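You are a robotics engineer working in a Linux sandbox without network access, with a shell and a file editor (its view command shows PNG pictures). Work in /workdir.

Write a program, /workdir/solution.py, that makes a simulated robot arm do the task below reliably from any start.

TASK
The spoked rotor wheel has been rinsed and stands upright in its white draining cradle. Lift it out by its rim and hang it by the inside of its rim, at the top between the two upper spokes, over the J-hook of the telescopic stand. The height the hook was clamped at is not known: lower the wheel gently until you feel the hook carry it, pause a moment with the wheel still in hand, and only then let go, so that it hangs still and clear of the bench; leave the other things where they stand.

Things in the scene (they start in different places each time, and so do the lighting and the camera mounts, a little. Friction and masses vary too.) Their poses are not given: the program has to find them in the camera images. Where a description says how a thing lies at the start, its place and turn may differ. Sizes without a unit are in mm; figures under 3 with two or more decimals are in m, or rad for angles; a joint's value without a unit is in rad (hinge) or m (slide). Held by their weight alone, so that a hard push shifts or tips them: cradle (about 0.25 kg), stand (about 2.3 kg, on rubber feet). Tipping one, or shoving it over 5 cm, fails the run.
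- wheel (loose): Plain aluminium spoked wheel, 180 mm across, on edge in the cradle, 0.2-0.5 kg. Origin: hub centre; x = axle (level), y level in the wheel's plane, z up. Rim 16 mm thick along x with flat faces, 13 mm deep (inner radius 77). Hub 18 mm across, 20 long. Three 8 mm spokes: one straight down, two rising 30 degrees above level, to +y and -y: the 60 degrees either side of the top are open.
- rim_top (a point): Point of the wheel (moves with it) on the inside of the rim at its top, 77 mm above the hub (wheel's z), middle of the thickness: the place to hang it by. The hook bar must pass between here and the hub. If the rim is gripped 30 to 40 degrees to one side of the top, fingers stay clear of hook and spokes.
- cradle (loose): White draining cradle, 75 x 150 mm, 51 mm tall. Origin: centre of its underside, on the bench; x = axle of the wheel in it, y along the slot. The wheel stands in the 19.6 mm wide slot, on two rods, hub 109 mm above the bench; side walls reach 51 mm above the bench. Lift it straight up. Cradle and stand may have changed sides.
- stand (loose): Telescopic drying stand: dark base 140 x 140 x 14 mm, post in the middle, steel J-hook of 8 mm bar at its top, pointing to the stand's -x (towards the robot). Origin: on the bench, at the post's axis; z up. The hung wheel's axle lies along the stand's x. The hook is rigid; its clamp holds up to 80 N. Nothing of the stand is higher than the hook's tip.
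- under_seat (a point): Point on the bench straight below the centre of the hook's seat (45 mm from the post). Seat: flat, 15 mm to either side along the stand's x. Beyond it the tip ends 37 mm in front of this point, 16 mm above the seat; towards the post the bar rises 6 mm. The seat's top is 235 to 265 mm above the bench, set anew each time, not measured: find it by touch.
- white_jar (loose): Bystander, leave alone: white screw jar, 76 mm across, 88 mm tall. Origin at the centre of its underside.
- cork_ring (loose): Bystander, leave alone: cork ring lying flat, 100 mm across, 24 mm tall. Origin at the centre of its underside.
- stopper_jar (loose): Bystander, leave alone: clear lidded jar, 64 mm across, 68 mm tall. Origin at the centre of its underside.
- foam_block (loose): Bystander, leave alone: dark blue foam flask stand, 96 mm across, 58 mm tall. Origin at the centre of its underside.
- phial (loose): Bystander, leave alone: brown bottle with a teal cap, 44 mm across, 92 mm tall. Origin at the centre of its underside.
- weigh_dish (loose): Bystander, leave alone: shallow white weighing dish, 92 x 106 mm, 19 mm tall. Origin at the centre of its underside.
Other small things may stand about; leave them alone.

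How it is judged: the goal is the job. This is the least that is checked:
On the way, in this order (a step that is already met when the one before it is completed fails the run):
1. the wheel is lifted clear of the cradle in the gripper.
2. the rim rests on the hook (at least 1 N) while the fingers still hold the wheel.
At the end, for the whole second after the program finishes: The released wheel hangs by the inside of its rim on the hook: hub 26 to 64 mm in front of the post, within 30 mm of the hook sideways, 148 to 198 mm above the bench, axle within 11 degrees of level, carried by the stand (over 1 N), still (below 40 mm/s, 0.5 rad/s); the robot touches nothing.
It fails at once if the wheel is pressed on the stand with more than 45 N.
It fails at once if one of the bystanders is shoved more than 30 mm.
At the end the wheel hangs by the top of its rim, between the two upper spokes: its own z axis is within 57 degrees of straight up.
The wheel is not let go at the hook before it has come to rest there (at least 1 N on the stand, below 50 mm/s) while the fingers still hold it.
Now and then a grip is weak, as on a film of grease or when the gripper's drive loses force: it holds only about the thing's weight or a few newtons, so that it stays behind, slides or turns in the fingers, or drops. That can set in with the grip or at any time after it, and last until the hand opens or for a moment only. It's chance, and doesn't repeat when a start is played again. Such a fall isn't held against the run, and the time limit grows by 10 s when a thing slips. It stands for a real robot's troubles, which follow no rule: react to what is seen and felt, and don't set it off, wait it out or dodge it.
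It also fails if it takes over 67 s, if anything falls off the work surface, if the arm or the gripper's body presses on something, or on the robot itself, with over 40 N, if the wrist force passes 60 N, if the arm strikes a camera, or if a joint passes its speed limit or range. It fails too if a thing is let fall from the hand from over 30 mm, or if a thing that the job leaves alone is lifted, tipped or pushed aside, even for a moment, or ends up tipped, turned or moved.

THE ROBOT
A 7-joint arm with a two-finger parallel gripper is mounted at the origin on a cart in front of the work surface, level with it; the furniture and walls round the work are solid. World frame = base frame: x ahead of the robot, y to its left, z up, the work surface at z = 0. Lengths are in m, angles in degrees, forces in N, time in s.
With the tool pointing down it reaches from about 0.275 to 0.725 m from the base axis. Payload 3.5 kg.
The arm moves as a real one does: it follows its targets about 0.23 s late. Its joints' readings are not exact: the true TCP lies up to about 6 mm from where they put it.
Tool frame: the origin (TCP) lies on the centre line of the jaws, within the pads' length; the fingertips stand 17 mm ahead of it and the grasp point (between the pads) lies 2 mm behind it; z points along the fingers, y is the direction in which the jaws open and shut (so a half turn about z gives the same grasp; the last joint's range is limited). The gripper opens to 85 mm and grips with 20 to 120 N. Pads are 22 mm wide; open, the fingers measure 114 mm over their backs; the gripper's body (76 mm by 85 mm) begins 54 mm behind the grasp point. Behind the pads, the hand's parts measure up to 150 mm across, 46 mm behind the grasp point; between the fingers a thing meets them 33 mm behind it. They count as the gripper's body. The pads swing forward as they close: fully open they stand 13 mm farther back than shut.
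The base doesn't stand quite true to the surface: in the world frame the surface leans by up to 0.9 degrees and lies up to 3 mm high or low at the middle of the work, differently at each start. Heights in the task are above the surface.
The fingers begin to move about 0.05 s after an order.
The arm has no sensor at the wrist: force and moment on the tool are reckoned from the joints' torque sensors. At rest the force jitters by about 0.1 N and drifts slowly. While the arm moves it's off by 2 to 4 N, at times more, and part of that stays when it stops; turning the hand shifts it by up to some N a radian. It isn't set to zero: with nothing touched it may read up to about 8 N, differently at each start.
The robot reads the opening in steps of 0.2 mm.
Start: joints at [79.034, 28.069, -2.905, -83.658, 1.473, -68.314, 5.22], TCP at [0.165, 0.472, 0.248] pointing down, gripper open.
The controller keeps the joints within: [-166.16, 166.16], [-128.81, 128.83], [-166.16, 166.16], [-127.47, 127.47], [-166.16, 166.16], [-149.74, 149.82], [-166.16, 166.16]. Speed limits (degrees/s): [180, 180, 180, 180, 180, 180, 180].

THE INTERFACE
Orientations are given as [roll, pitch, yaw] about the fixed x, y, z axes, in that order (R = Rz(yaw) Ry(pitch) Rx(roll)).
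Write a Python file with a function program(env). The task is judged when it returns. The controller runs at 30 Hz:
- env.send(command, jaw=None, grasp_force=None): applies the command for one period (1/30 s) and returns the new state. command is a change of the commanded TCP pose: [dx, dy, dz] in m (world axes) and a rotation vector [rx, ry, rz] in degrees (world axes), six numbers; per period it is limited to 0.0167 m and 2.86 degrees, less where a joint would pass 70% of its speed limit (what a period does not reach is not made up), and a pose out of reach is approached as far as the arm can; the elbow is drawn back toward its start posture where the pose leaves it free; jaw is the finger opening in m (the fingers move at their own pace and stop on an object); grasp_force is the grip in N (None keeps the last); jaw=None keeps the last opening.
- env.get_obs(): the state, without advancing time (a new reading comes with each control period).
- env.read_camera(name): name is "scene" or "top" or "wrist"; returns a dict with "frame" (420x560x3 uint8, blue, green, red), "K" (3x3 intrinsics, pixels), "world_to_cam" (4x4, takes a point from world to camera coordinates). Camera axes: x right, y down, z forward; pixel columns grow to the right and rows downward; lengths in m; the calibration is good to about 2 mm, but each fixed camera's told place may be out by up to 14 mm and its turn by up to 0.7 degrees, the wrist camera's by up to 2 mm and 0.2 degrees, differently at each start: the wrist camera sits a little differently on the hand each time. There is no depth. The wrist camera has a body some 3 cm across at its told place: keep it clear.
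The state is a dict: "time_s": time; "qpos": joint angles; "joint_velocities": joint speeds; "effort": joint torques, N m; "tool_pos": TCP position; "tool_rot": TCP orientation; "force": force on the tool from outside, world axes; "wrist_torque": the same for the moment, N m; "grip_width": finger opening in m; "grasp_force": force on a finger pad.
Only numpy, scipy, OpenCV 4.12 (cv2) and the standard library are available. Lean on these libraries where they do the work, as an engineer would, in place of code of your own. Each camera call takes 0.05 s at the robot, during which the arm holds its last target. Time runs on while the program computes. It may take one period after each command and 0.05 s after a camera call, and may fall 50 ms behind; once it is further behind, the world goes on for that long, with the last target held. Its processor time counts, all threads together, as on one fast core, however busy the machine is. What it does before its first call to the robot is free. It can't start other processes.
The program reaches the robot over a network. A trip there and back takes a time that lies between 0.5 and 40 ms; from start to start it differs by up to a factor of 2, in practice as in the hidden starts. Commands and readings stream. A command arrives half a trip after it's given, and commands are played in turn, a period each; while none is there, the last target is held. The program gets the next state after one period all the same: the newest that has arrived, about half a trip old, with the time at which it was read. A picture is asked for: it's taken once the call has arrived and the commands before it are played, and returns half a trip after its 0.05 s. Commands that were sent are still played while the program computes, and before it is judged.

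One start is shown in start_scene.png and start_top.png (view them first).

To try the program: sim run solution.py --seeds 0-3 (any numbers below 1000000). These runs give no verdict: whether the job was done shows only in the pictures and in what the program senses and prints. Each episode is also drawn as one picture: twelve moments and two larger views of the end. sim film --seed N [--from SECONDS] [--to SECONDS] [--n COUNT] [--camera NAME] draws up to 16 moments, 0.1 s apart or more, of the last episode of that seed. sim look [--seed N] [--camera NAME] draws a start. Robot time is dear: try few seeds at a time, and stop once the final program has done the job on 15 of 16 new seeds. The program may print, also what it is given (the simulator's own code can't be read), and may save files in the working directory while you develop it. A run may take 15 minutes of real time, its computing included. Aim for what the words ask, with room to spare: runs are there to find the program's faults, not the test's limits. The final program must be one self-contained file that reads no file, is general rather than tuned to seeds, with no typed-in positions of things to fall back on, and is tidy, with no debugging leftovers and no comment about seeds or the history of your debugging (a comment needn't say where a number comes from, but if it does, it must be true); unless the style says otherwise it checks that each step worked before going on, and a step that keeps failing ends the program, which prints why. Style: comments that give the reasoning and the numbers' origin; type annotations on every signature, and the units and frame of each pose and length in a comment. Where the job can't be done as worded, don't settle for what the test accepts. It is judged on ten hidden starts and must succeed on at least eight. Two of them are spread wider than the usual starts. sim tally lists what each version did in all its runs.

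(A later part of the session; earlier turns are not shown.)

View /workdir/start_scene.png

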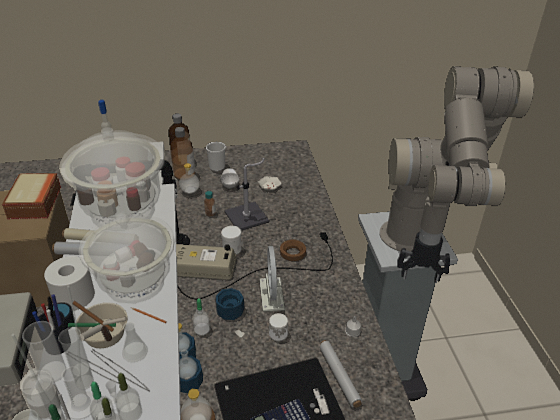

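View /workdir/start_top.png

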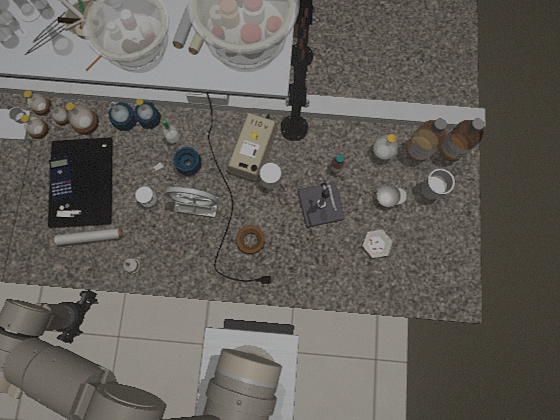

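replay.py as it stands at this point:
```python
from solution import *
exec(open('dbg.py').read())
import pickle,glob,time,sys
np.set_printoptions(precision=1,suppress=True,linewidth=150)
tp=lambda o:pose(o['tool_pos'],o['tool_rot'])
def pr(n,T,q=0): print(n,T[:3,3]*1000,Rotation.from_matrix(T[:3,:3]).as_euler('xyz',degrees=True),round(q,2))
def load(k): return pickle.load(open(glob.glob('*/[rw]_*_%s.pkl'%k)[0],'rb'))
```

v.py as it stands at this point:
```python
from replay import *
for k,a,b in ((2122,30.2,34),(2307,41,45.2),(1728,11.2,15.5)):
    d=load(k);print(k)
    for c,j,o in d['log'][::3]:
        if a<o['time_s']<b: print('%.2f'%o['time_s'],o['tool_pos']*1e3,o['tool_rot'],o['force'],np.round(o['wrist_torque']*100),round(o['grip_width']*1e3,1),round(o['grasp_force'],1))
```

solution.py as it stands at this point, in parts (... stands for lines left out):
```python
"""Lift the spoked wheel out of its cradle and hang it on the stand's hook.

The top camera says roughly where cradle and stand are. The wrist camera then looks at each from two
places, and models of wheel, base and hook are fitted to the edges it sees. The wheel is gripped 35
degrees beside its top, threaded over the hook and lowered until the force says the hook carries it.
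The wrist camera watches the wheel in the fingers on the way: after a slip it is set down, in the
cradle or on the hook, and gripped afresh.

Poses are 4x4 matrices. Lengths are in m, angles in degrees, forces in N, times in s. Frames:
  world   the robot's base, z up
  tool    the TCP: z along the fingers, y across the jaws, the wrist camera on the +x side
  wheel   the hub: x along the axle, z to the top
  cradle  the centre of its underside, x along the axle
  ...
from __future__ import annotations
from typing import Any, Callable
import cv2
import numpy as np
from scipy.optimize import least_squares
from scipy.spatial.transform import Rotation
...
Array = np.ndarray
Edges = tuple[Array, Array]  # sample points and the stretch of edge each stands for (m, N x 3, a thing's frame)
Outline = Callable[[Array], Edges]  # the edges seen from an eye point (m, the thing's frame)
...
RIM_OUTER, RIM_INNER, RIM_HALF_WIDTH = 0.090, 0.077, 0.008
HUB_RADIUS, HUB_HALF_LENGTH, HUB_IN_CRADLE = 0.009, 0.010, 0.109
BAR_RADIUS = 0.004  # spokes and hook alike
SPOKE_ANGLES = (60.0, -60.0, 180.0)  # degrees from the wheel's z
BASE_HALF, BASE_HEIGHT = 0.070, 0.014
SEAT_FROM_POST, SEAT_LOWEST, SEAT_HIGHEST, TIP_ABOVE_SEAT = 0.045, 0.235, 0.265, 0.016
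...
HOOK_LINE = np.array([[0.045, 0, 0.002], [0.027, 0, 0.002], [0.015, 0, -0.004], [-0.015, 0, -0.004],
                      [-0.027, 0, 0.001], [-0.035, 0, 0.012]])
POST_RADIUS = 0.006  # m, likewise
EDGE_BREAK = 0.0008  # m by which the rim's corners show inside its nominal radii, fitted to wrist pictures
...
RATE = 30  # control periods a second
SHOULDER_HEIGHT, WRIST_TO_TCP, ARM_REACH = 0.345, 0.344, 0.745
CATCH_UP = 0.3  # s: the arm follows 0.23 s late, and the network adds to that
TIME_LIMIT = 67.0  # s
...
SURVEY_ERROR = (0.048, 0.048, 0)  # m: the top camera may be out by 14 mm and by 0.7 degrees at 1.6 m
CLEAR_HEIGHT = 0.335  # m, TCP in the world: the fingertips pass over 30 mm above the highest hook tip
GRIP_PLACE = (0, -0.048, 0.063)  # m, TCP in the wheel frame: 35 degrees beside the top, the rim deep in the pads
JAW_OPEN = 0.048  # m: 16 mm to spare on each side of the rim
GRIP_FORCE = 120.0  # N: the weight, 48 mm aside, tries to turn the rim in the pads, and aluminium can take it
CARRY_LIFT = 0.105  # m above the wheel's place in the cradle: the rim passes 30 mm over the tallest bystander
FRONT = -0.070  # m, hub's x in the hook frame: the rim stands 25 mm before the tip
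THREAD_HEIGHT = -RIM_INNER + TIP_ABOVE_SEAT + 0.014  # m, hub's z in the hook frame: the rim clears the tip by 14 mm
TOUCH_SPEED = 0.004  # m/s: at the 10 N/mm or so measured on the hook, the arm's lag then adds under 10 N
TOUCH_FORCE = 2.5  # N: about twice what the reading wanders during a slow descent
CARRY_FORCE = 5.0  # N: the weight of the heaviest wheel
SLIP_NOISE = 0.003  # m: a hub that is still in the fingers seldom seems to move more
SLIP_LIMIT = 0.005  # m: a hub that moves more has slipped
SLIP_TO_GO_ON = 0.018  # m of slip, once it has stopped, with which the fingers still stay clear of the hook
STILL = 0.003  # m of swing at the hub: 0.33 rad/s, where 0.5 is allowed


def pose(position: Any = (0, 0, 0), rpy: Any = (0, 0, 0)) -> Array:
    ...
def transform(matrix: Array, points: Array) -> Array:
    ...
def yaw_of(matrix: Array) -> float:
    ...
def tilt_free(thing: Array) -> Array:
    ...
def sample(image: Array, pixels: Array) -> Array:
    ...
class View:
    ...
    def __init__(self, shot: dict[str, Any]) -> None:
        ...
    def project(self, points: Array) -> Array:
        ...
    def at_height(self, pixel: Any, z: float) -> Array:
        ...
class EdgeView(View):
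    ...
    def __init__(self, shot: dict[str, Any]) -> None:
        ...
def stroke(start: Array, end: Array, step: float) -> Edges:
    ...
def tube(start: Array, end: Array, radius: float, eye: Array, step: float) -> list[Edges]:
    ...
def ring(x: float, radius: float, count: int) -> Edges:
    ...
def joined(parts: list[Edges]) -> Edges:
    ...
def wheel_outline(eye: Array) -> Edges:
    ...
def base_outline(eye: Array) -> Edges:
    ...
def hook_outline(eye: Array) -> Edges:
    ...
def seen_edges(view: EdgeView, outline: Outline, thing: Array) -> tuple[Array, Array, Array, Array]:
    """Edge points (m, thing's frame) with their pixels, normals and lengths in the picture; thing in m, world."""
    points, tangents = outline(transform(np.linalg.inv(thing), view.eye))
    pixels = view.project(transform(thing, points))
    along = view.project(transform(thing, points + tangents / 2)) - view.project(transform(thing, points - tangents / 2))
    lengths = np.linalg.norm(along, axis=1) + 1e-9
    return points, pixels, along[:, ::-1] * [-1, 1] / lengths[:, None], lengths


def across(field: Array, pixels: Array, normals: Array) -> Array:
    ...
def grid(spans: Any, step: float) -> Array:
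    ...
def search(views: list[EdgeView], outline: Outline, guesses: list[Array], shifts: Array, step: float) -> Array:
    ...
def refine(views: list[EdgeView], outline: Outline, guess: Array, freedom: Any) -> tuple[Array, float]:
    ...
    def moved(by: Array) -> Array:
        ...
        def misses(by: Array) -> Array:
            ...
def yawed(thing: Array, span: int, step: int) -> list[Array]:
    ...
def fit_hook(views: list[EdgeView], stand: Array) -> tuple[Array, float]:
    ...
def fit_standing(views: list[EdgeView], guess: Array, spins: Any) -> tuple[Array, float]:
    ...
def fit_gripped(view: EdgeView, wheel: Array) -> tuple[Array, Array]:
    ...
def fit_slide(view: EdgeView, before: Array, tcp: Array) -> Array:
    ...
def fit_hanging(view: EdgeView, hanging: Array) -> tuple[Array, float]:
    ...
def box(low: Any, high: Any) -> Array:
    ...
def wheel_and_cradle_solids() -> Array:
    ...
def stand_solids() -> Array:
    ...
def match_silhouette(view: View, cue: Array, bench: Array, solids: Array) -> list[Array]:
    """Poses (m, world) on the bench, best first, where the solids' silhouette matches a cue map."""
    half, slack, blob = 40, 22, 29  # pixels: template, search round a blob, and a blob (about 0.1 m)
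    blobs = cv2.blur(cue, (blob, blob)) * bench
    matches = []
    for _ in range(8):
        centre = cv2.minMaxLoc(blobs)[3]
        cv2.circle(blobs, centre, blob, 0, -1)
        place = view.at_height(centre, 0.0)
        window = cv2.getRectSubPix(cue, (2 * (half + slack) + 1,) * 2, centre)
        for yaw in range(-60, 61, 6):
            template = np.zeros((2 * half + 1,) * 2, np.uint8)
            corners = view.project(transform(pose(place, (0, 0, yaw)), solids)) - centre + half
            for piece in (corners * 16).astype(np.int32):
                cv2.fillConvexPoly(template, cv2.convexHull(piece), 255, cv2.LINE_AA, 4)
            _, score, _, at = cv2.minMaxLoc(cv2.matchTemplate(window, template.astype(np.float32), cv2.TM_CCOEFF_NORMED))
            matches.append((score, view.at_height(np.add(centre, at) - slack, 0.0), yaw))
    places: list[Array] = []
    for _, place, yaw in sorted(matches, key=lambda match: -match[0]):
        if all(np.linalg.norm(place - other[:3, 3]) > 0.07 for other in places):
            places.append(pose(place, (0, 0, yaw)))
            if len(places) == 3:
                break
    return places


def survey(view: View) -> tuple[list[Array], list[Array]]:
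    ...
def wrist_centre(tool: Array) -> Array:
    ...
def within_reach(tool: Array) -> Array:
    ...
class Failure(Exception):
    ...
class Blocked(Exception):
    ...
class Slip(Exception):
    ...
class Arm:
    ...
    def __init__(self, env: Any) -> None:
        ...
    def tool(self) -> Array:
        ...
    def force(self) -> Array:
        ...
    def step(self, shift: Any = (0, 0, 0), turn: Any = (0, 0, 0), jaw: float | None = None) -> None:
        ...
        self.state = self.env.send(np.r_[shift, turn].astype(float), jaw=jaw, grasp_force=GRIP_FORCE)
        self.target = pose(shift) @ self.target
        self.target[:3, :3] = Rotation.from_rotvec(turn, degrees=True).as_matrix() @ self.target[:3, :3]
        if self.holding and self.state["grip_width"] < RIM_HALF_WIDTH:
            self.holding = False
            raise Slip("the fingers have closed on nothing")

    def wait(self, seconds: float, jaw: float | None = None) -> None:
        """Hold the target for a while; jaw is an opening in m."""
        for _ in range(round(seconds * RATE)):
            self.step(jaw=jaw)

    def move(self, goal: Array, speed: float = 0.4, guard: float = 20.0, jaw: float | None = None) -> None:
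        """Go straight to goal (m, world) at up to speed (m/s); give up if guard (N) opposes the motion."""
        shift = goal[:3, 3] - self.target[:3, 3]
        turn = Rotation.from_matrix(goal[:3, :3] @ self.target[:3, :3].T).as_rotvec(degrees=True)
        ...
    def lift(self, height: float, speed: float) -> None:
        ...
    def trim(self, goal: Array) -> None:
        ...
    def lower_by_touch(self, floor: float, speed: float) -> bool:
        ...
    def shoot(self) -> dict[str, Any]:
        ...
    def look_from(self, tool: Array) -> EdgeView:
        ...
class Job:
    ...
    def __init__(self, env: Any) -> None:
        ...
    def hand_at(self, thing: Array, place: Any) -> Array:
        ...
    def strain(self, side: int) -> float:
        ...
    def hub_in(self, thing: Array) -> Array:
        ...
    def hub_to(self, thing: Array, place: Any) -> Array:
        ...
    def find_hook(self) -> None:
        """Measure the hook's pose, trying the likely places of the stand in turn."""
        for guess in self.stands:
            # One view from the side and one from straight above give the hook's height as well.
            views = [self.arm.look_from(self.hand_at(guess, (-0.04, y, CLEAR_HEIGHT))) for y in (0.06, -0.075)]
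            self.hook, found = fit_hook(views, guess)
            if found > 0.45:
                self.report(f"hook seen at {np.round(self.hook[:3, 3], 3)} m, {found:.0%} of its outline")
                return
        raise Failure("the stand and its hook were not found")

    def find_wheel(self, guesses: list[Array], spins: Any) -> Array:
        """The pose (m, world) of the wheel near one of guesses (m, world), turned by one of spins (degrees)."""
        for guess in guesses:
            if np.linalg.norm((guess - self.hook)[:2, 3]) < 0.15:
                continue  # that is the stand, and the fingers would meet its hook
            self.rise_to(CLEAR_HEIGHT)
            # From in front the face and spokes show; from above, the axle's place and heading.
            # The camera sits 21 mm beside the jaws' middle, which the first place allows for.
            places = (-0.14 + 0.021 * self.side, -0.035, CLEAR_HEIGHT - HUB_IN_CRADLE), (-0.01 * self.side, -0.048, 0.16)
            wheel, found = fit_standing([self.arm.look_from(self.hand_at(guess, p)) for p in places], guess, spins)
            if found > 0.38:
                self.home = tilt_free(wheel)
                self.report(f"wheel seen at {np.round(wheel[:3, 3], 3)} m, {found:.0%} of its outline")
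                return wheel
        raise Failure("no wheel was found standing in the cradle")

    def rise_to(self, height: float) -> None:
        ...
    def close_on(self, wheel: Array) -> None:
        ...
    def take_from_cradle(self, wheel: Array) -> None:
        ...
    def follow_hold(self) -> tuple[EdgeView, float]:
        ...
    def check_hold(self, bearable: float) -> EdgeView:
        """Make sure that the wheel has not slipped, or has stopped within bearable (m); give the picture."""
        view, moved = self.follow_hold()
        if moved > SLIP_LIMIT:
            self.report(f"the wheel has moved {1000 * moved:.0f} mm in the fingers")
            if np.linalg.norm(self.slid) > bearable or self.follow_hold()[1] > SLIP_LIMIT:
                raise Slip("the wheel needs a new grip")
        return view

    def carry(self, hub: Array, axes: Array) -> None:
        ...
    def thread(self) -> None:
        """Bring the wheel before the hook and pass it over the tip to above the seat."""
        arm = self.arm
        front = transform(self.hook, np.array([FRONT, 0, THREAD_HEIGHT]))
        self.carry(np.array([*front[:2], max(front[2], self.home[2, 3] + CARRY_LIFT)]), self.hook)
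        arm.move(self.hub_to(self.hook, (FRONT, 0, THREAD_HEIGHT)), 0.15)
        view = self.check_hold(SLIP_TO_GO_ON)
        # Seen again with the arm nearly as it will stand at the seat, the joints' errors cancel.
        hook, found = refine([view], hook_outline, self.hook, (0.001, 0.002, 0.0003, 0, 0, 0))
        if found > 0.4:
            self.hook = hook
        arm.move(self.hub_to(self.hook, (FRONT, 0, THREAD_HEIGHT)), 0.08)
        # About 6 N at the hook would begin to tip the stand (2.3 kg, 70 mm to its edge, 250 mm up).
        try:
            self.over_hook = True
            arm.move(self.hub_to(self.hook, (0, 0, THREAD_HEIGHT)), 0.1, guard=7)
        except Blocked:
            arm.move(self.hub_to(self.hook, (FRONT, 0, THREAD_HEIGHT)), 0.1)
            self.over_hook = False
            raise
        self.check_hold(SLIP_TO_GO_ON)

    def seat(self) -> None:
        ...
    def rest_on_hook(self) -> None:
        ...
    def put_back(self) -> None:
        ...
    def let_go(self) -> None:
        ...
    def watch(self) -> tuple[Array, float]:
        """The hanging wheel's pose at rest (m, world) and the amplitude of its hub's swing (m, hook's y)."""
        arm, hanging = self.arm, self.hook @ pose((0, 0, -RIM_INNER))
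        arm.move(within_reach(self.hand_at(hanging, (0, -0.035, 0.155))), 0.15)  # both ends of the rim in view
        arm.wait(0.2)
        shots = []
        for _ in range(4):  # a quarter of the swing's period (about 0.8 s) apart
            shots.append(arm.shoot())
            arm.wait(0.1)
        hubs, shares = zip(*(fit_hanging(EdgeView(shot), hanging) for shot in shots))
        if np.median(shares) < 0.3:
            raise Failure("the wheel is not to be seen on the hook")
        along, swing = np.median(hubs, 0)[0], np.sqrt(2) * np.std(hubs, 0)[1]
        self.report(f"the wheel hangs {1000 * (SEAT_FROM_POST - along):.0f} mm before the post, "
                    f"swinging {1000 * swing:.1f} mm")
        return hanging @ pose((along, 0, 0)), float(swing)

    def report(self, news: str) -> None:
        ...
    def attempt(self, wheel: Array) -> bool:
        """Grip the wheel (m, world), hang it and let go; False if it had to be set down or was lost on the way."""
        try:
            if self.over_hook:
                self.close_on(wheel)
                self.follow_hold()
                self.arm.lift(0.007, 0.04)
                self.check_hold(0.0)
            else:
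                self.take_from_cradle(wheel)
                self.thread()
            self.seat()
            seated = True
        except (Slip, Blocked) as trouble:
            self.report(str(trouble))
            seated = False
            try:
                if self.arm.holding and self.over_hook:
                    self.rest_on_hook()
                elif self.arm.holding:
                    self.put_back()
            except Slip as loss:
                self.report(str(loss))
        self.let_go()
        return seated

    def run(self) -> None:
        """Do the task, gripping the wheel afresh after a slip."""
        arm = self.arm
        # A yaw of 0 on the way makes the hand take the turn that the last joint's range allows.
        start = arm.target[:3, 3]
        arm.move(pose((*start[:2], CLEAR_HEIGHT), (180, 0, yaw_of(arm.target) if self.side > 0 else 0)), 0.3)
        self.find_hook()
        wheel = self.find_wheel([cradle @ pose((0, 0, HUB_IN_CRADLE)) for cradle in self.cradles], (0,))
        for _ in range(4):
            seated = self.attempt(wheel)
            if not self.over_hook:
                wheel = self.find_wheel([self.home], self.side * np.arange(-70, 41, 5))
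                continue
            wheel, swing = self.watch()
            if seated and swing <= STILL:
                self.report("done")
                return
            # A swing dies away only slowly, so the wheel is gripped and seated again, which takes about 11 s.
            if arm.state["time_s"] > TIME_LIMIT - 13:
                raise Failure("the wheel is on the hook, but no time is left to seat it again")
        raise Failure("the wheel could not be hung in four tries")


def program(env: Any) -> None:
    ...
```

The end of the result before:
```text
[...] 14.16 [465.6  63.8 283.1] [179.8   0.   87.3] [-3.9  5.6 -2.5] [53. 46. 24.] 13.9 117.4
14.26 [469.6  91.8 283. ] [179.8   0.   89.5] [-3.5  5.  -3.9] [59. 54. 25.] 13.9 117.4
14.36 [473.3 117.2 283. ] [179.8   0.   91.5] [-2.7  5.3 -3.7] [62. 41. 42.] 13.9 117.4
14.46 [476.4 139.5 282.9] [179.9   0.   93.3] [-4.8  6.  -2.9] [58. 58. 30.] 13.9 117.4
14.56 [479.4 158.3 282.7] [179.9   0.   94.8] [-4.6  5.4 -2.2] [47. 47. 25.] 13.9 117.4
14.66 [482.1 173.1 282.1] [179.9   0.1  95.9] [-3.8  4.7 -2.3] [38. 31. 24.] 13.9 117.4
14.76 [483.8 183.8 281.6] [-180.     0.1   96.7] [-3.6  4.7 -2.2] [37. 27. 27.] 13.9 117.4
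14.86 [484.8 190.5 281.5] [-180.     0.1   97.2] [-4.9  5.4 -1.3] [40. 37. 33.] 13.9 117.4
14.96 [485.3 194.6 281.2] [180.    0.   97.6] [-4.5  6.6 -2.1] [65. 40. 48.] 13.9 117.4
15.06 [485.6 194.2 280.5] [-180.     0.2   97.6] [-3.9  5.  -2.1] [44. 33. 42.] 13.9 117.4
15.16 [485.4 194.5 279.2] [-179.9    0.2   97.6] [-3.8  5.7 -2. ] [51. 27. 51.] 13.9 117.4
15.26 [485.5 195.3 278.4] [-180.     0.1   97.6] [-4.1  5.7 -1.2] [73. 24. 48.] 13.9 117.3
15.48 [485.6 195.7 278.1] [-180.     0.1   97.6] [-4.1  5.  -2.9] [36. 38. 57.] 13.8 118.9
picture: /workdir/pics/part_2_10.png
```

```bash
cd /workdir; cat > v.py <<'E'
from replay import *
for k,a,b in ((2122,32.65,33),(2307,41.15,41.45),(1728,15.1,15.6)):
    d=load(k);print(k,[('%.2f'%o['time_s'],round(o['grip_width']*1e3,1),round(o['grasp_force'],1)) for c,j,o in d['log'] if a<o['time_s']<b])
E
python3 v.py
```

```text
2122 [('32.67', 14.1, 117.0), ('32.71', 14.1, 116.7), ('32.74', 14.1, 115.5), ('32.77', 15.4, 37.0), ('32.81', 14.4, 84.5), ('32.84', 13.9, 118.8), ('32.88', 13.9, 119.1), ('32.91', 13.9, 118.7), ('32.94', 13.9, 118.9), ('32.98', 13.9, 118.9)]
2307 [('41.17', 13.9, 117.0), ('41.20', 13.9, 117.0), ('41.23', 13.9, 115.0), ('41.27', 13.9, 110.3), ('41.30', 15.1, 44.6), ('41.33', 13.6, 117.6), ('41.37', 13.6, 117.9), ('41.40', 13.6, 117.7), ('41.43', 13.6, 117.6)]
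1728 [('15.12', 13.9, 117.3), ('15.16', 13.9, 117.4), ('15.19', 13.9, 117.4), ('15.22', 13.9, 117.4), ('15.26', 13.9, 117.3), ('15.29', 13.9, 116.2), ('15.32', 14.4, 90.1), ('15.48', 13.8, 118.9), ('15.52', 13.8, 119.3), ('15.55', 13.8, 119.2), ('15.58', 13.8, 119.2)]
```

```bash
cd /workdir; python3 - <<'E'
import re
def rep(s,a,b):
    assert s.count(a)==1,(s.count(a),a); return s.replace(a,b)
s=open('solution.py').read()
s=re.sub(r"GRIP_FORCE = 120.0.*","GRIP_FORCE = 70.0  # N: several times the 10 N or so at which the weight, 48 mm aside, turns the rim in the pads",s)
s=rep(s,'''    def wait(self, seconds: float, jaw: float | None = None) -> None:
        """Hold the target for a while; jaw is an opening in m."""
        for _ in range(round(seconds * RATE)):
            self.step(jaw=jaw)''','''    def wait(self, seconds: float) -> None:
        """Hold the target for a while."""
        for _ in range(round(seconds * RATE)):
            self.step()''')
s=rep(s,'''            places = (-0.14 + 0.021 * self.side, -0.035, CLEAR_HEIGHT - HUB_IN_CRADLE), (-0.01 * self.side, -0.048, 0.16)
''','''            places = [(-0.14 + 0.021 * self.side, -0.035, CLEAR_HEIGHT - HUB_IN_CRADLE),
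                      (-0.01 * self.side, -0.048, 0.16)]  # m, TCP in the wheel frame
''')
s=rep(s,'''    along = view.project(transform(thing, points + tangents / 2)) - view.project(transform(thing, points - tangents / 2))
''','''    start, end = (view.project(transform(thing, points + half * tangents)) for half in (-0.5, 0.5))
    along = end - start
''')
s=rep(s,'''            _, score, _, at = cv2.minMaxLoc(cv2.matchTemplate(window, template.astype(np.float32), cv2.TM_CCOEFF_NORMED))
''','''            likeness = cv2.matchTemplate(window, template.astype(np.float32), cv2.TM_CCOEFF_NORMED)
            _, score, _, at = cv2.minMaxLoc(likeness)
''')
s=rep(s,"The wrist camera watches the wheel in the fingers on the way: after a slip it is set down, in the\ncradle or on the hook, and gripped afresh.","The wrist camera watches the wheel in the fingers on the way. A small slip that has stopped is allowed\nfor; after any other the wheel is set down, in the cradle or on the hook, and gripped afresh.")
s=rep(s,"SLIP_NOISE = 0.003","HOOK_FOUND, WHEEL_FOUND = 0.45, 0.38  # shares of outline needed; fits to other things were seen to reach 0.3\nSLIP_NOISE = 0.003")
s=rep(s,"found > 0.45:","found > HOOK_FOUND:");s=rep(s,"found > 0.38:","found > WHEEL_FOUND:")
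s=rep(s,"        if found > 0.4:","        if found > HOOK_FOUND:");s=rep(s,"np.median(shares) < 0.3:","np.median(shares) < WHEEL_FOUND:")
s=rep(s,"self.arm.lift(0.007, 0.04)\n","self.arm.lift(0.007, 0.04)  # off the seat, so that it can be felt anew\n")
s=rep(s,"                self.follow_hold()\n                self.arm.lift","                self.follow_hold()  # it may have been caught in mid-swing\n                self.arm.lift")
s=rep(s,'''                wheel = self.find_wheel([self.home], self''','''                # The spokes repeat every 120 degrees; a slip turns the gripped side of the rim upwards.
                wheel = self.find_wheel([self.home], self''')
open('solution.py','w').write(s)
E
awk 'length>120{print FILENAME": "FNR}' solution.py; sed -n '1,/^def stroke/p' solution.py; time sim run solution.py --seeds 100-107
```

```text
"""Lift the spoked wheel out of its cradle and hang it on the stand's hook.

The top camera says roughly where cradle and stand are. The wrist camera then looks at each from two
places, and models of wheel, base and hook are fitted to the edges it sees. The wheel is gripped 35
degrees beside its top, threaded over the hook and lowered until the force says the hook carries it.
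The wrist camera watches the wheel in the fingers on the way. A small slip that has stopped is allowed
for; after any other the wheel is set down, in the cradle or on the hook, and gripped afresh.

Poses are 4x4 matrices. Lengths are in m, angles in degrees, forces in N, times in s. Frames:
  world   the robot's base, z up
  tool    the TCP: z along the fingers, y across the jaws, the wrist camera on the +x side
  wheel   the hub: x along the axle, z to the top
  cradle  the centre of its underside, x along the axle
  stand   the post's foot on the bench, the hook pointing to -x
  hook    the middle of the seat's top, axes as the stand's
"""
from __future__ import annotations

from typing import Any, Callable

import cv2
import numpy as np
from scipy.optimize import least_squares
from scipy.spatial.transform import Rotation

cv2.setNumThreads(1)  # processor time of all threads is charged, so threads only add overhead

Array = np.ndarray
Edges = tuple[Array, Array]  # sample points and the stretch of edge each stands for (m, N x 3, a thing's frame)
Outline = Callable[[Array], Edges]  # the edges seen from an eye point (m, the thing's frame)

# Sizes from the task description (m).
RIM_OUTER, RIM_INNER, RIM_HALF_WIDTH = 0.090, 0.077, 0.008
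HUB_RADIUS, HUB_HALF_LENGTH, HUB_IN_CRADLE = 0.009, 0.010, 0.109
BAR_RADIUS = 0.004  # spokes and hook alike
SPOKE_ANGLES = (60.0, -60.0, 180.0)  # degrees from the wheel's z
BASE_HALF, BASE_HEIGHT = 0.070, 0.014
SEAT_FROM_POST, SEAT_LOWEST, SEAT_HIGHEST, TIP_ABOVE_SEAT = 0.045, 0.235, 0.265, 0.016
# The hook's centre line from post to tip (m, hook frame); the bends are read off wrist pictures.
HOOK_LINE = np.array([[0.045, 0, 0.002], [0.027, 0, 0.002], [0.015, 0, -0.004], [-0.015, 0, -0.004],
                      [-0.027, 0, 0.001], [-0.035, 0, 0.012]])
POST_RADIUS = 0.006  # m, likewise
EDGE_BREAK = 0.0008  # m by which the rim's corners show inside its nominal radii, fitted to wrist pictures

# The arm. Its lengths (m) come from a fit of TCP positions to joint readings; the reach, from
# shoulder to wrist centre, is a little short of the straight arm.
RATE = 30  # control periods a second
SHOULDER_HEIGHT, WRIST_TO_TCP, ARM_REACH = 0.345, 0.344, 0.745
CATCH_UP = 0.3  # s: the arm follows 0.23 s late, and the network adds to that
TIME_LIMIT = 67.0  # s

# The plan.
SURVEY_ERROR = (0.048, 0.048, 0)  # m: the top camera may be out by 14 mm and by 0.7 degrees at 1.6 m
CLEAR_HEIGHT = 0.335  # m, TCP in the world: the fingertips pass over 30 mm above the highest hook tip
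GRIP_PLACE = (0, -0.048, 0.063)  # m, TCP in the wheel frame: 35 degrees beside the top, the rim deep in the pads
JAW_OPEN = 0.048  # m: 16 mm to spare on each side of the rim
GRIP_FORCE = 70.0  # N: several times the 10 N or so at which the weight, 48 mm aside, turns the rim in the pads
CARRY_LIFT = 0.105  # m above the wheel's place in the cradle: the rim passes 30 mm over the tallest bystander
FRONT = -0.070  # m, hub's x in the hook frame: the rim stands 25 mm before the tip
THREAD_HEIGHT = -RIM_INNER + TIP_ABOVE_SEAT + 0.014  # m, hub's z in the hook frame: the rim clears the tip by 14 mm
TOUCH_SPEED = 0.004  # m/s: at the 10 N/mm or so measured on the hook, the arm's lag then adds under 10 N
TOUCH_FORCE = 2.5  # N: about twice what the reading wanders during a slow descent
CARRY_FORCE = 5.0  # N: the weight of the heaviest wheel
HOOK_FOUND, WHEEL_FOUND = 0.45, 0.38  # shares of outline needed; fits to other things were seen to reach 0.3
SLIP_NOISE = 0.003  # m: a hub that is still in the fingers seldom seems to move more
SLIP_LIMIT = 0.005  # m: a hub that moves more has slipped
SLIP_TO_GO_ON = 0.018  # m of slip, once it has stopped, with which the fingers still stay clear of the hook
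STILL = 0.003  # m of swing at the hub: 0.33 rad/s, where 0.5 is allowed


def pose(position: Any = (0, 0, 0), rpy: Any = (0, 0, 0)) -> Array:
    """4x4 pose from a position (m) and roll, pitch, yaw (degrees), both in the parent frame."""
    matrix = np.eye(4)
    matrix[:3, :3] = Rotation.from_euler("xyz", rpy, degrees=True).as_matrix()
    matrix[:3, 3] = position
    return matrix


def transform(matrix: Array, points: Array) -> Array:
    """Points (m, ... x 3) taken through a pose, or through a 3x4 projection."""
    return points @ matrix[:3, :3].T + matrix[:3, 3]


def yaw_of(matrix: Array) -> float:
    """Heading (degrees, parent frame) of a pose's x axis."""
    return float(np.degrees(np.arctan2(matrix[1, 0], matrix[0, 0])))


def tilt_free(thing: Array) -> Array:
    """A pose (m, world) with its roll and pitch taken out."""
    return pose(thing[:3, 3], (0, 0, yaw_of(thing)))


def sample(image: Array, pixels: Array) -> Array:
    """Bilinear values at an A x B x 2 array of pixels; zero outside the image."""
    return cv2.remap(image, pixels.astype(np.float32), None, cv2.INTER_LINEAR)


class View:
    """One picture and its calibration."""

    def __init__(self, shot: dict[str, Any]) -> None:
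        self.frame = shot["frame"]
        self.projection = np.asarray(shot["K"]) @ np.asarray(shot["world_to_cam"])[:3]
        self.focal = shot["K"][0][0]  # pixels
        self.eye = np.linalg.inv(shot["world_to_cam"])[:3, 3]  # m, world

    def project(self, points: Array) -> Array:
        """Pixels of points (m, world)."""
        rays = transform(self.projection, points)
        return rays[..., :2] / rays[..., 2:]

    def at_height(self, pixel: Any, z: float) -> Array:
        """The point (m, world) at height z (m, world) that shows at a pixel."""
        ray = np.linalg.solve(self.projection[:, :3], [*pixel, 1.0])
        return self.eye + ray * (z - self.eye[2]) / ray[2]


class EdgeView(View):
    """A wrist picture with an edge map that discounts the bench's speckle and shadows."""

    def __init__(self, shot: dict[str, Any]) -> None:
        super().__init__(shot)
        # Speckle and shadow change brightness but hardly colour. Whitening the gradients of the log
        # colours by their own (trimmed) covariance therefore leaves the outlines of things.
        logs = cv2.GaussianBlur(cv2.log(self.frame.astype(np.float32) + 30), (0, 0), 0.8)
        steps = cv2.Sobel(logs, -1, 1, 0, scale=1 / 8)[:270:3, ::3].reshape(-1, 3)
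        usual = steps
        for _ in range(3):
            whiten = np.linalg.inv(np.linalg.cholesky(np.cov(usual.T) + 1e-7 * np.eye(3)))
            usual = steps[((steps @ whiten.T) ** 2).sum(1) < 11]  # chi-square, 3 dof, 99 %
        white = cv2.transform(logs, whiten)
        dx, dy = cv2.Sobel(white, -1, 1, 0, scale=1 / 8), cv2.Sobel(white, -1, 0, 1, scale=1 / 8)
        xx, yy, xy = (cv2.transform(a * b, np.ones((1, 3))) for a, b in ((dx, dx), (dy, dy), (dx, dy)))
        # The black fingers hide things, and their own outlines must not be taken for a thing's.
        grey = cv2.blur(cv2.cvtColor(self.frame, cv2.COLOR_BGR2GRAY), (5, 5))
        dark = (grey < 0.28 * np.median(grey[:270:3, ::3])).astype(np.uint8)
        self.clear = 1 - cv2.dilate(dark, np.ones((9, 9), np.uint8)).astype(np.float32)
        # Edge energy in double-angle form: its dot product with (cos 2a, sin 2a) is the energy across
        # the direction a less that along it, in units of the bench's variance.
        self.energy = cv2.merge([(xx - yy) * self.clear, 2 * xy * self.clear])
        scale = xx + yy + 25
        self.field = self.energy / scale[..., None]  # saturates at about 5 sigma


def stroke(start: Array, end: Array, step: float) -> Edges:
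seed 100: ran (24.35 s, 1.35 s of it while the program computed)
  peaks (forces smoothed over 0.04 s; joint_speed as a share of its limit): {'wrist_N': 9.98, 'joint_speed': 0.41}
  printed:
      3.8 s: hook seen at [0.491 0.318 0.239] m, 81% of its outline
      6.8 s: wheel seen at [ 0.602 -0.213  0.109] m, 74% of its outline
     19.9 s: the hook carries the wheel
     22.7 s: the wheel hangs 44 mm before the post, swinging 0.5 mm
     22.7 s: done
seed 101: ran (27.35 s, 2.27 s of it while the program computed)
  peaks (forces smoothed over 0.04 s; joint_speed as a share of its limit): {'wrist_N': 9.86, 'joint_speed': 0.43}
  printed:
      5.9 s: hook seen at [ 0.576 -0.244  0.252] m, 88% of its outline
      9.2 s: wheel seen at [0.575 0.202 0.107] m, 70% of its outline
     22.9 s: the hook carries the wheel
     25.7 s: the wheel hangs 43 mm before the post, swinging 0.3 mm
     25.7 s: done
seed 102: ran (27.26 s, 1.96 s of it while the program computed)
  peaks (forces smoothed over 0.04 s; joint_speed as a share of its limit): {'wrist_N': 9.55, 'joint_speed': 0.37}
  printed:
      5.2 s: hook seen at [ 0.583 -0.176  0.247] m, 82% of its outline
      8.7 s: wheel seen at [0.562 0.312 0.109] m, 72% of its outline
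     22.4 s: the hook carries the wheel
     25.2 s: the wheel hangs 44 mm before the post, swinging 0.3 mm
     25.2 s: done
seed 103: ran (28.12 s, 2.08 s of it while the program computed)
  peaks (forces smoothed over 0.04 s; joint_speed as a share of its limit): {'wrist_N': 7.38, 'joint_speed': 0.38}
  printed:
      5.4 s: hook seen at [0.502 0.275 0.262] m, 72% of its outline
      9.6 s: wheel seen at [ 0.596 -0.359  0.108] m, 75% of its outline
     23.6 s: the hook carries the wheel
     26.3 s: the wheel hangs 44 mm before the post, swinging 0.2 mm
     26.3 s: done
seed 104: ran (27.46 s, 2.4 s of it while the program computed)
  peaks (forces smoothed over 0.04 s; joint_speed as a share of its limit): {'wrist_N': 9.65, 'joint_speed': 0.42}
  printed:
      5.5 s: hook seen at [ 0.523 -0.26   0.259] m, 80% of its outline
      9.0 s: wheel seen at [0.599 0.249 0.112] m, 60% of its outline
     22.7 s: the hook carries the wheel
     25.4 s: the wheel hangs 43 mm before the post, swinging 0.1 mm
     25.4 s: done
seed 105: ran (24.85 s, 2.04 s of it while the program computed)
  peaks (forces smoothed over 0.04 s; joint_speed as a share of its limit): {'wrist_N': 8.64, 'joint_speed': 0.37}
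  printed:
      4.1 s: hook seen at [0.479 0.273 0.242] m, 83% of its outline
      7.1 s: wheel seen at [ 0.62  -0.21   0.112] m, 66% of its outline
     20.3 s: the hook carries the wheel
     23.1 s: the wheel hangs 45 mm before the post, swinging 0.6 mm
     23.1 s: done
seed 106: ran (27.05 s, 2.36 s of it while the program computed)
  peaks (forces smoothed over 0.04 s; joint_speed as a share of its limit): {'wrist_N': 11.25, 'joint_speed': 0.4}
  printed:
      5.2 s: hook seen at [ 0.446 -0.141  0.237] m, 87% of its outline
      8.6 s: wheel seen at [0.492 0.319 0.111] m, 69% of its outline
     22.3 s: the hook carries the wheel
     25.1 s: the wheel hangs 44 mm before the post, swinging 0.7 mm
     25.1 s: done
seed 107: ran (24.67 s, 2.25 s of it while the program computed)
  peaks (forces smoothed over 0.04 s; joint_speed as a share of its limit): {'wrist_N': 11.16, 'joint_speed': 0.37}
  printed:
      4.2 s: hook seen at [0.438 0.248 0.258] m, 84% of its outline
      6.9 s: wheel seen at [ 0.544 -0.221  0.109] m, 71% of its outline
     20.0 s: the hook carries the wheel
     22.8 s: the wheel hangs 45 mm before the post, swinging 0.0 mm
     22.8 s: done
seed 100 drawn, picture: /workdir/pics/film_52_100.png
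seed 101 drawn, picture: /workdir/pics/film_52_101.png
seed 102 drawn, picture: /workdir/pics/film_52_102.png
seed 103 drawn, picture: /workdir/pics/film_52_103.png
seed 104 drawn, picture: /workdir/pics/film_52_104.png
seed 105 drawn, picture: /workdir/pics/film_52_105.png
seed 106 drawn, picture: /workdir/pics/film_52_106.png
seed 107 drawn, picture: /workdir/pics/film_52_107.png
8 run

real	2m37.585s
user	0m0.045s
sys	0m0.012s
```

```bash
cd /workdir; sim run solution.py --seeds 108-115 | grep -v drawn; python3 - <<'E'
import cv2,glob,numpy as np
I=[]
for s in range(100,116):
    f=sorted(glob.glob('pics/film_*_%d.png'%s))[-1];im=cv2.imread(f)
    a=im[675:1125,170:470].copy();b=cv2.resize(im[450+60:675-15,900+90:1200-60],None,fx=3,fy=3,interpolation=cv2.INTER_CUBIC)
    c=cv2.resize(np.hstack([a,b]),None,fx=.66,fy=.66,interpolation=cv2.INTER_AREA);cv2.putText(c,str(s),(5,20),0,.7,(0,255,255),2);I.append(c)
cv2.imwrite('t.png',np.vstack([np.hstack(I[i:i+4]) for i in range(0,16,4)]))
E
sim tally solution.py
```

View /workdir/t.png

```text
seed 108: ran (30.05 s, 2.47 s of it while the program computed)
  peaks (forces smoothed over 0.04 s; joint_speed as a share of its limit): {'wrist_N': 9.56, 'joint_speed': 0.43}
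  printed:
      7.6 s: hook seen at [ 0.537 -0.347  0.238] m, 86% of its outline
     11.3 s: wheel seen at [0.603 0.216 0.114] m, 67% of its outline
     25.6 s: the hook carries the wheel
     28.3 s: the wheel hangs 43 mm before the post, swinging 1.3 mm
     28.3 s: done
seed 109: ran (26.02 s, 2.48 s of it while the program computed)
  peaks (forces smoothed over 0.04 s; joint_speed as a share of its limit): {'wrist_N': 7.24, 'joint_speed': 0.34}
  printed:
      4.3 s: hook seen at [0.513 0.307 0.24 ] m, 79% of its outline
      7.8 s: wheel seen at [ 0.568 -0.197  0.115] m, 65% of its outline
     21.3 s: the hook carries the wheel
     24.1 s: the wheel hangs 43 mm before the post, swinging 1.1 mm
     24.1 s: done
seed 110: ran (27.23 s, 2.33 s of it while the program computed)
  peaks (forces smoothed over 0.04 s; joint_speed as a share of its limit): {'wrist_N': 8.53, 'joint_speed': 0.44}
  printed:
      5.1 s: hook seen at [ 0.472 -0.109  0.262] m, 83% of its outline
      8.4 s: wheel seen at [0.599 0.301 0.112] m, 75% of its outline
     15.9 s: the wheel has moved 11 mm in the fingers
     22.6 s: the hook carries the wheel
     25.4 s: the wheel hangs 44 mm before the post, swinging 1.3 mm
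     25.4 s: done
seed 111: ran (26.7 s, 2.39 s of it while the program computed)
  peaks (forces smoothed over 0.04 s; joint_speed as a share of its limit): {'wrist_N': 8.67, 'joint_speed': 0.34}
  printed:
      5.7 s: hook seen at [ 0.538 -0.166  0.26 ] m, 82% of its outline
      9.0 s: wheel seen at [0.568 0.289 0.11 ] m, 61% of its outline
     21.9 s: the hook carries the wheel
     24.7 s: the wheel hangs 44 mm before the post, swinging 0.4 mm
     24.7 s: done
seed 112: ran (25.61 s, 2.15 s of it while the program computed)
  peaks (forces smoothed over 0.04 s; joint_speed as a share of its limit): {'wrist_N': 6.38, 'joint_speed': 0.38}
  printed:
      4.3 s: hook seen at [0.554 0.329 0.249] m, 80% of its outline
      7.6 s: wheel seen at [ 0.487 -0.161  0.107] m, 74% of its outline
     21.0 s: the hook carries the wheel
     23.8 s: the wheel hangs 44 mm before the post, swinging 1.7 mm
     23.8 s: done
seed 113: ran (27.77 s, 2.34 s of it while the program computed)
  peaks (forces smoothed over 0.04 s; joint_speed as a share of its limit): {'wrist_N': 8.62, 'joint_speed': 0.38}
  printed:
      5.6 s: hook seen at [ 0.528 -0.259  0.256] m, 84% of its outline
      9.2 s: wheel seen at [0.615 0.268 0.114] m, 71% of its outline
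     23.2 s: the hook carries the wheel
     26.0 s: the wheel hangs 44 mm before the post, swinging 0.2 mm
     26.0 s: done
seed 114: ran (24.73 s, 2.37 s of it while the program computed)
  peaks (forces smoothed over 0.04 s; joint_speed as a share of its limit): {'wrist_N': 7.0, 'joint_speed': 0.39}
  printed:
      4.2 s: hook seen at [0.49  0.207 0.256] m, 82% of its outline
      6.8 s: wheel seen at [ 0.576 -0.118  0.108] m, 75% of its outline
     19.9 s: the hook carries the wheel
     22.7 s: the wheel hangs 44 mm before the post, swinging 0.9 mm
     22.7 s: done
seed 115: ran (25.0 s, 2.0 s of it while the program computed)
  peaks (forces smoothed over 0.04 s; joint_speed as a share of its limit): {'wrist_N': 7.33, 'joint_speed': 0.35}
  printed:
      4.2 s: hook seen at [0.504 0.207 0.256] m, 86% of its outline
      7.3 s: wheel seen at [ 0.59  -0.274  0.107] m, 70% of its outline
     20.4 s: the hook carries the wheel
     23.2 s: the wheel hangs 45 mm before the post, swinging 0.2 mm
     23.2 s: done
8 run
versions 1-9: 33 runs
version 10, w_F.py: 1 runs, on seeds 9; peak wrist force 13 N, highest fall 1 mm, largest shift of a thing to be left alone 0 mm
version 11, w_E.py: 1 runs, on seeds 10; peak wrist force 23 N, highest fall 0 mm, largest shift of a thing to be left alone 0 mm
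version 12, w_G.py: 1 runs, on seeds 11; peak wrist force 12 N, highest fall 0 mm, largest shift of a thing to be left alone 0 mm
version 13, w_D.py: 1 runs, on seeds 7; peak wrist force 9 N, highest fall 0 mm, largest shift of a thing to be left alone 0 mm
version 14, w_C.py: 1 runs, on seeds 8; peak wrist force 7 N, highest fall 0 mm, largest shift of a thing to be left alone 0 mm
version 15, w_E.py: 1 runs, on seeds 10; peak wrist force 22 N, highest fall 0 mm, largest shift of a thing to be left alone 0 mm
version 16, w_F.py: 1 runs, on seeds 2; peak wrist force 27 N, highest fall 16 mm, largest shift of a thing to be left alone 0 mm
version 17, w_I.py: 1 runs, on seeds 3; peak wrist force 16 N, highest fall 0 mm, largest shift of a thing to be left alone 0 mm
version 18, w_H.py: 1 runs, on seeds 1; peak wrist force 17 N, highest fall 0 mm, largest shift of a thing to be left alone 0 mm
version 19, w_F.py: 1 runs, on seeds 12; peak wrist force 6 N, highest fall 13 mm, largest shift of a thing to be left alone 0 mm
version 20, w_E.py: 1 runs, on seeds 10; peak wrist force 17 N, highest fall 0 mm, largest shift of a thing to be left alone 0 mm
version 21, solution.py as it stands: 16 runs, on seeds 100-115; peak wrist force 11 N, highest fall 0 mm, largest shift of a thing to be left alone 0 mm
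```

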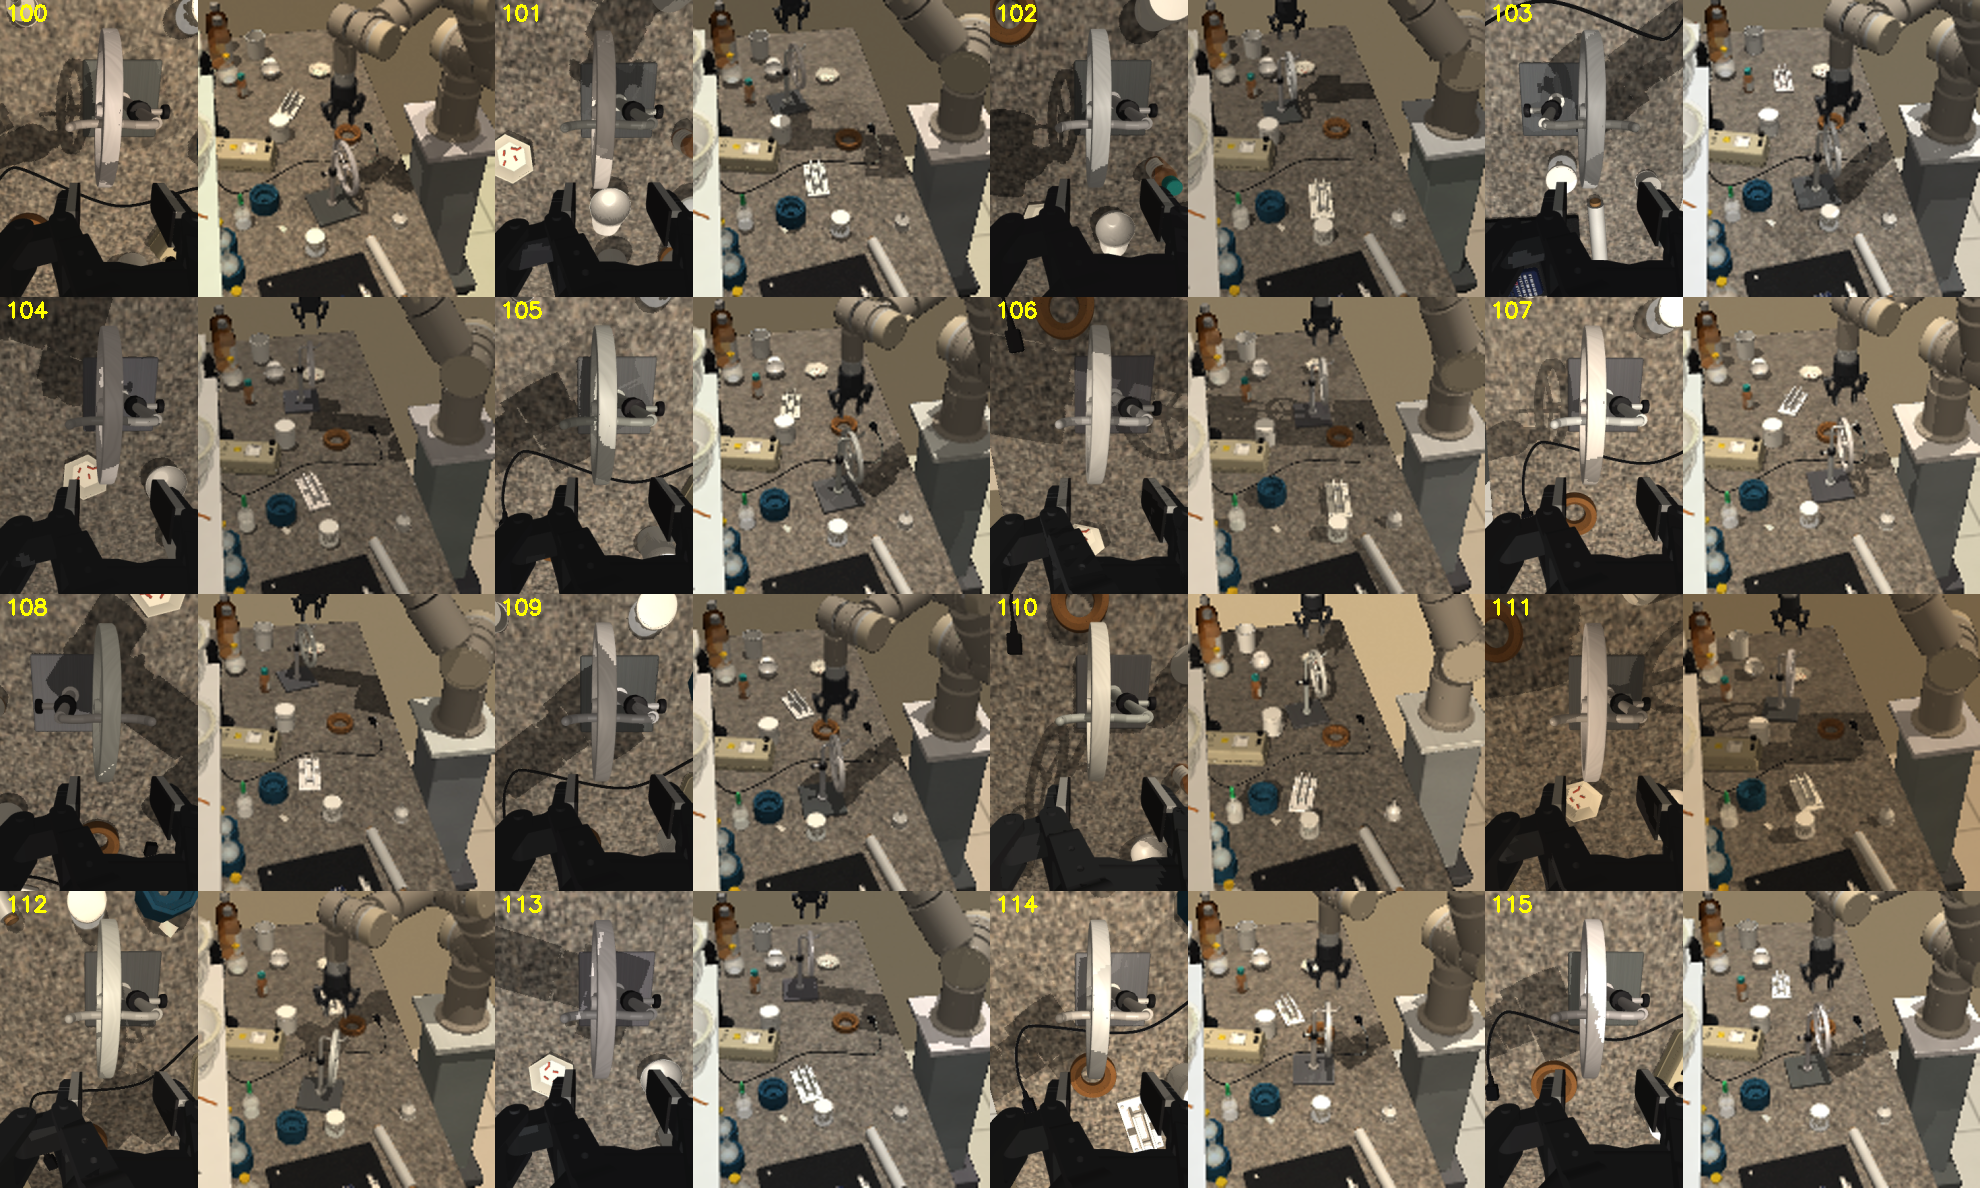

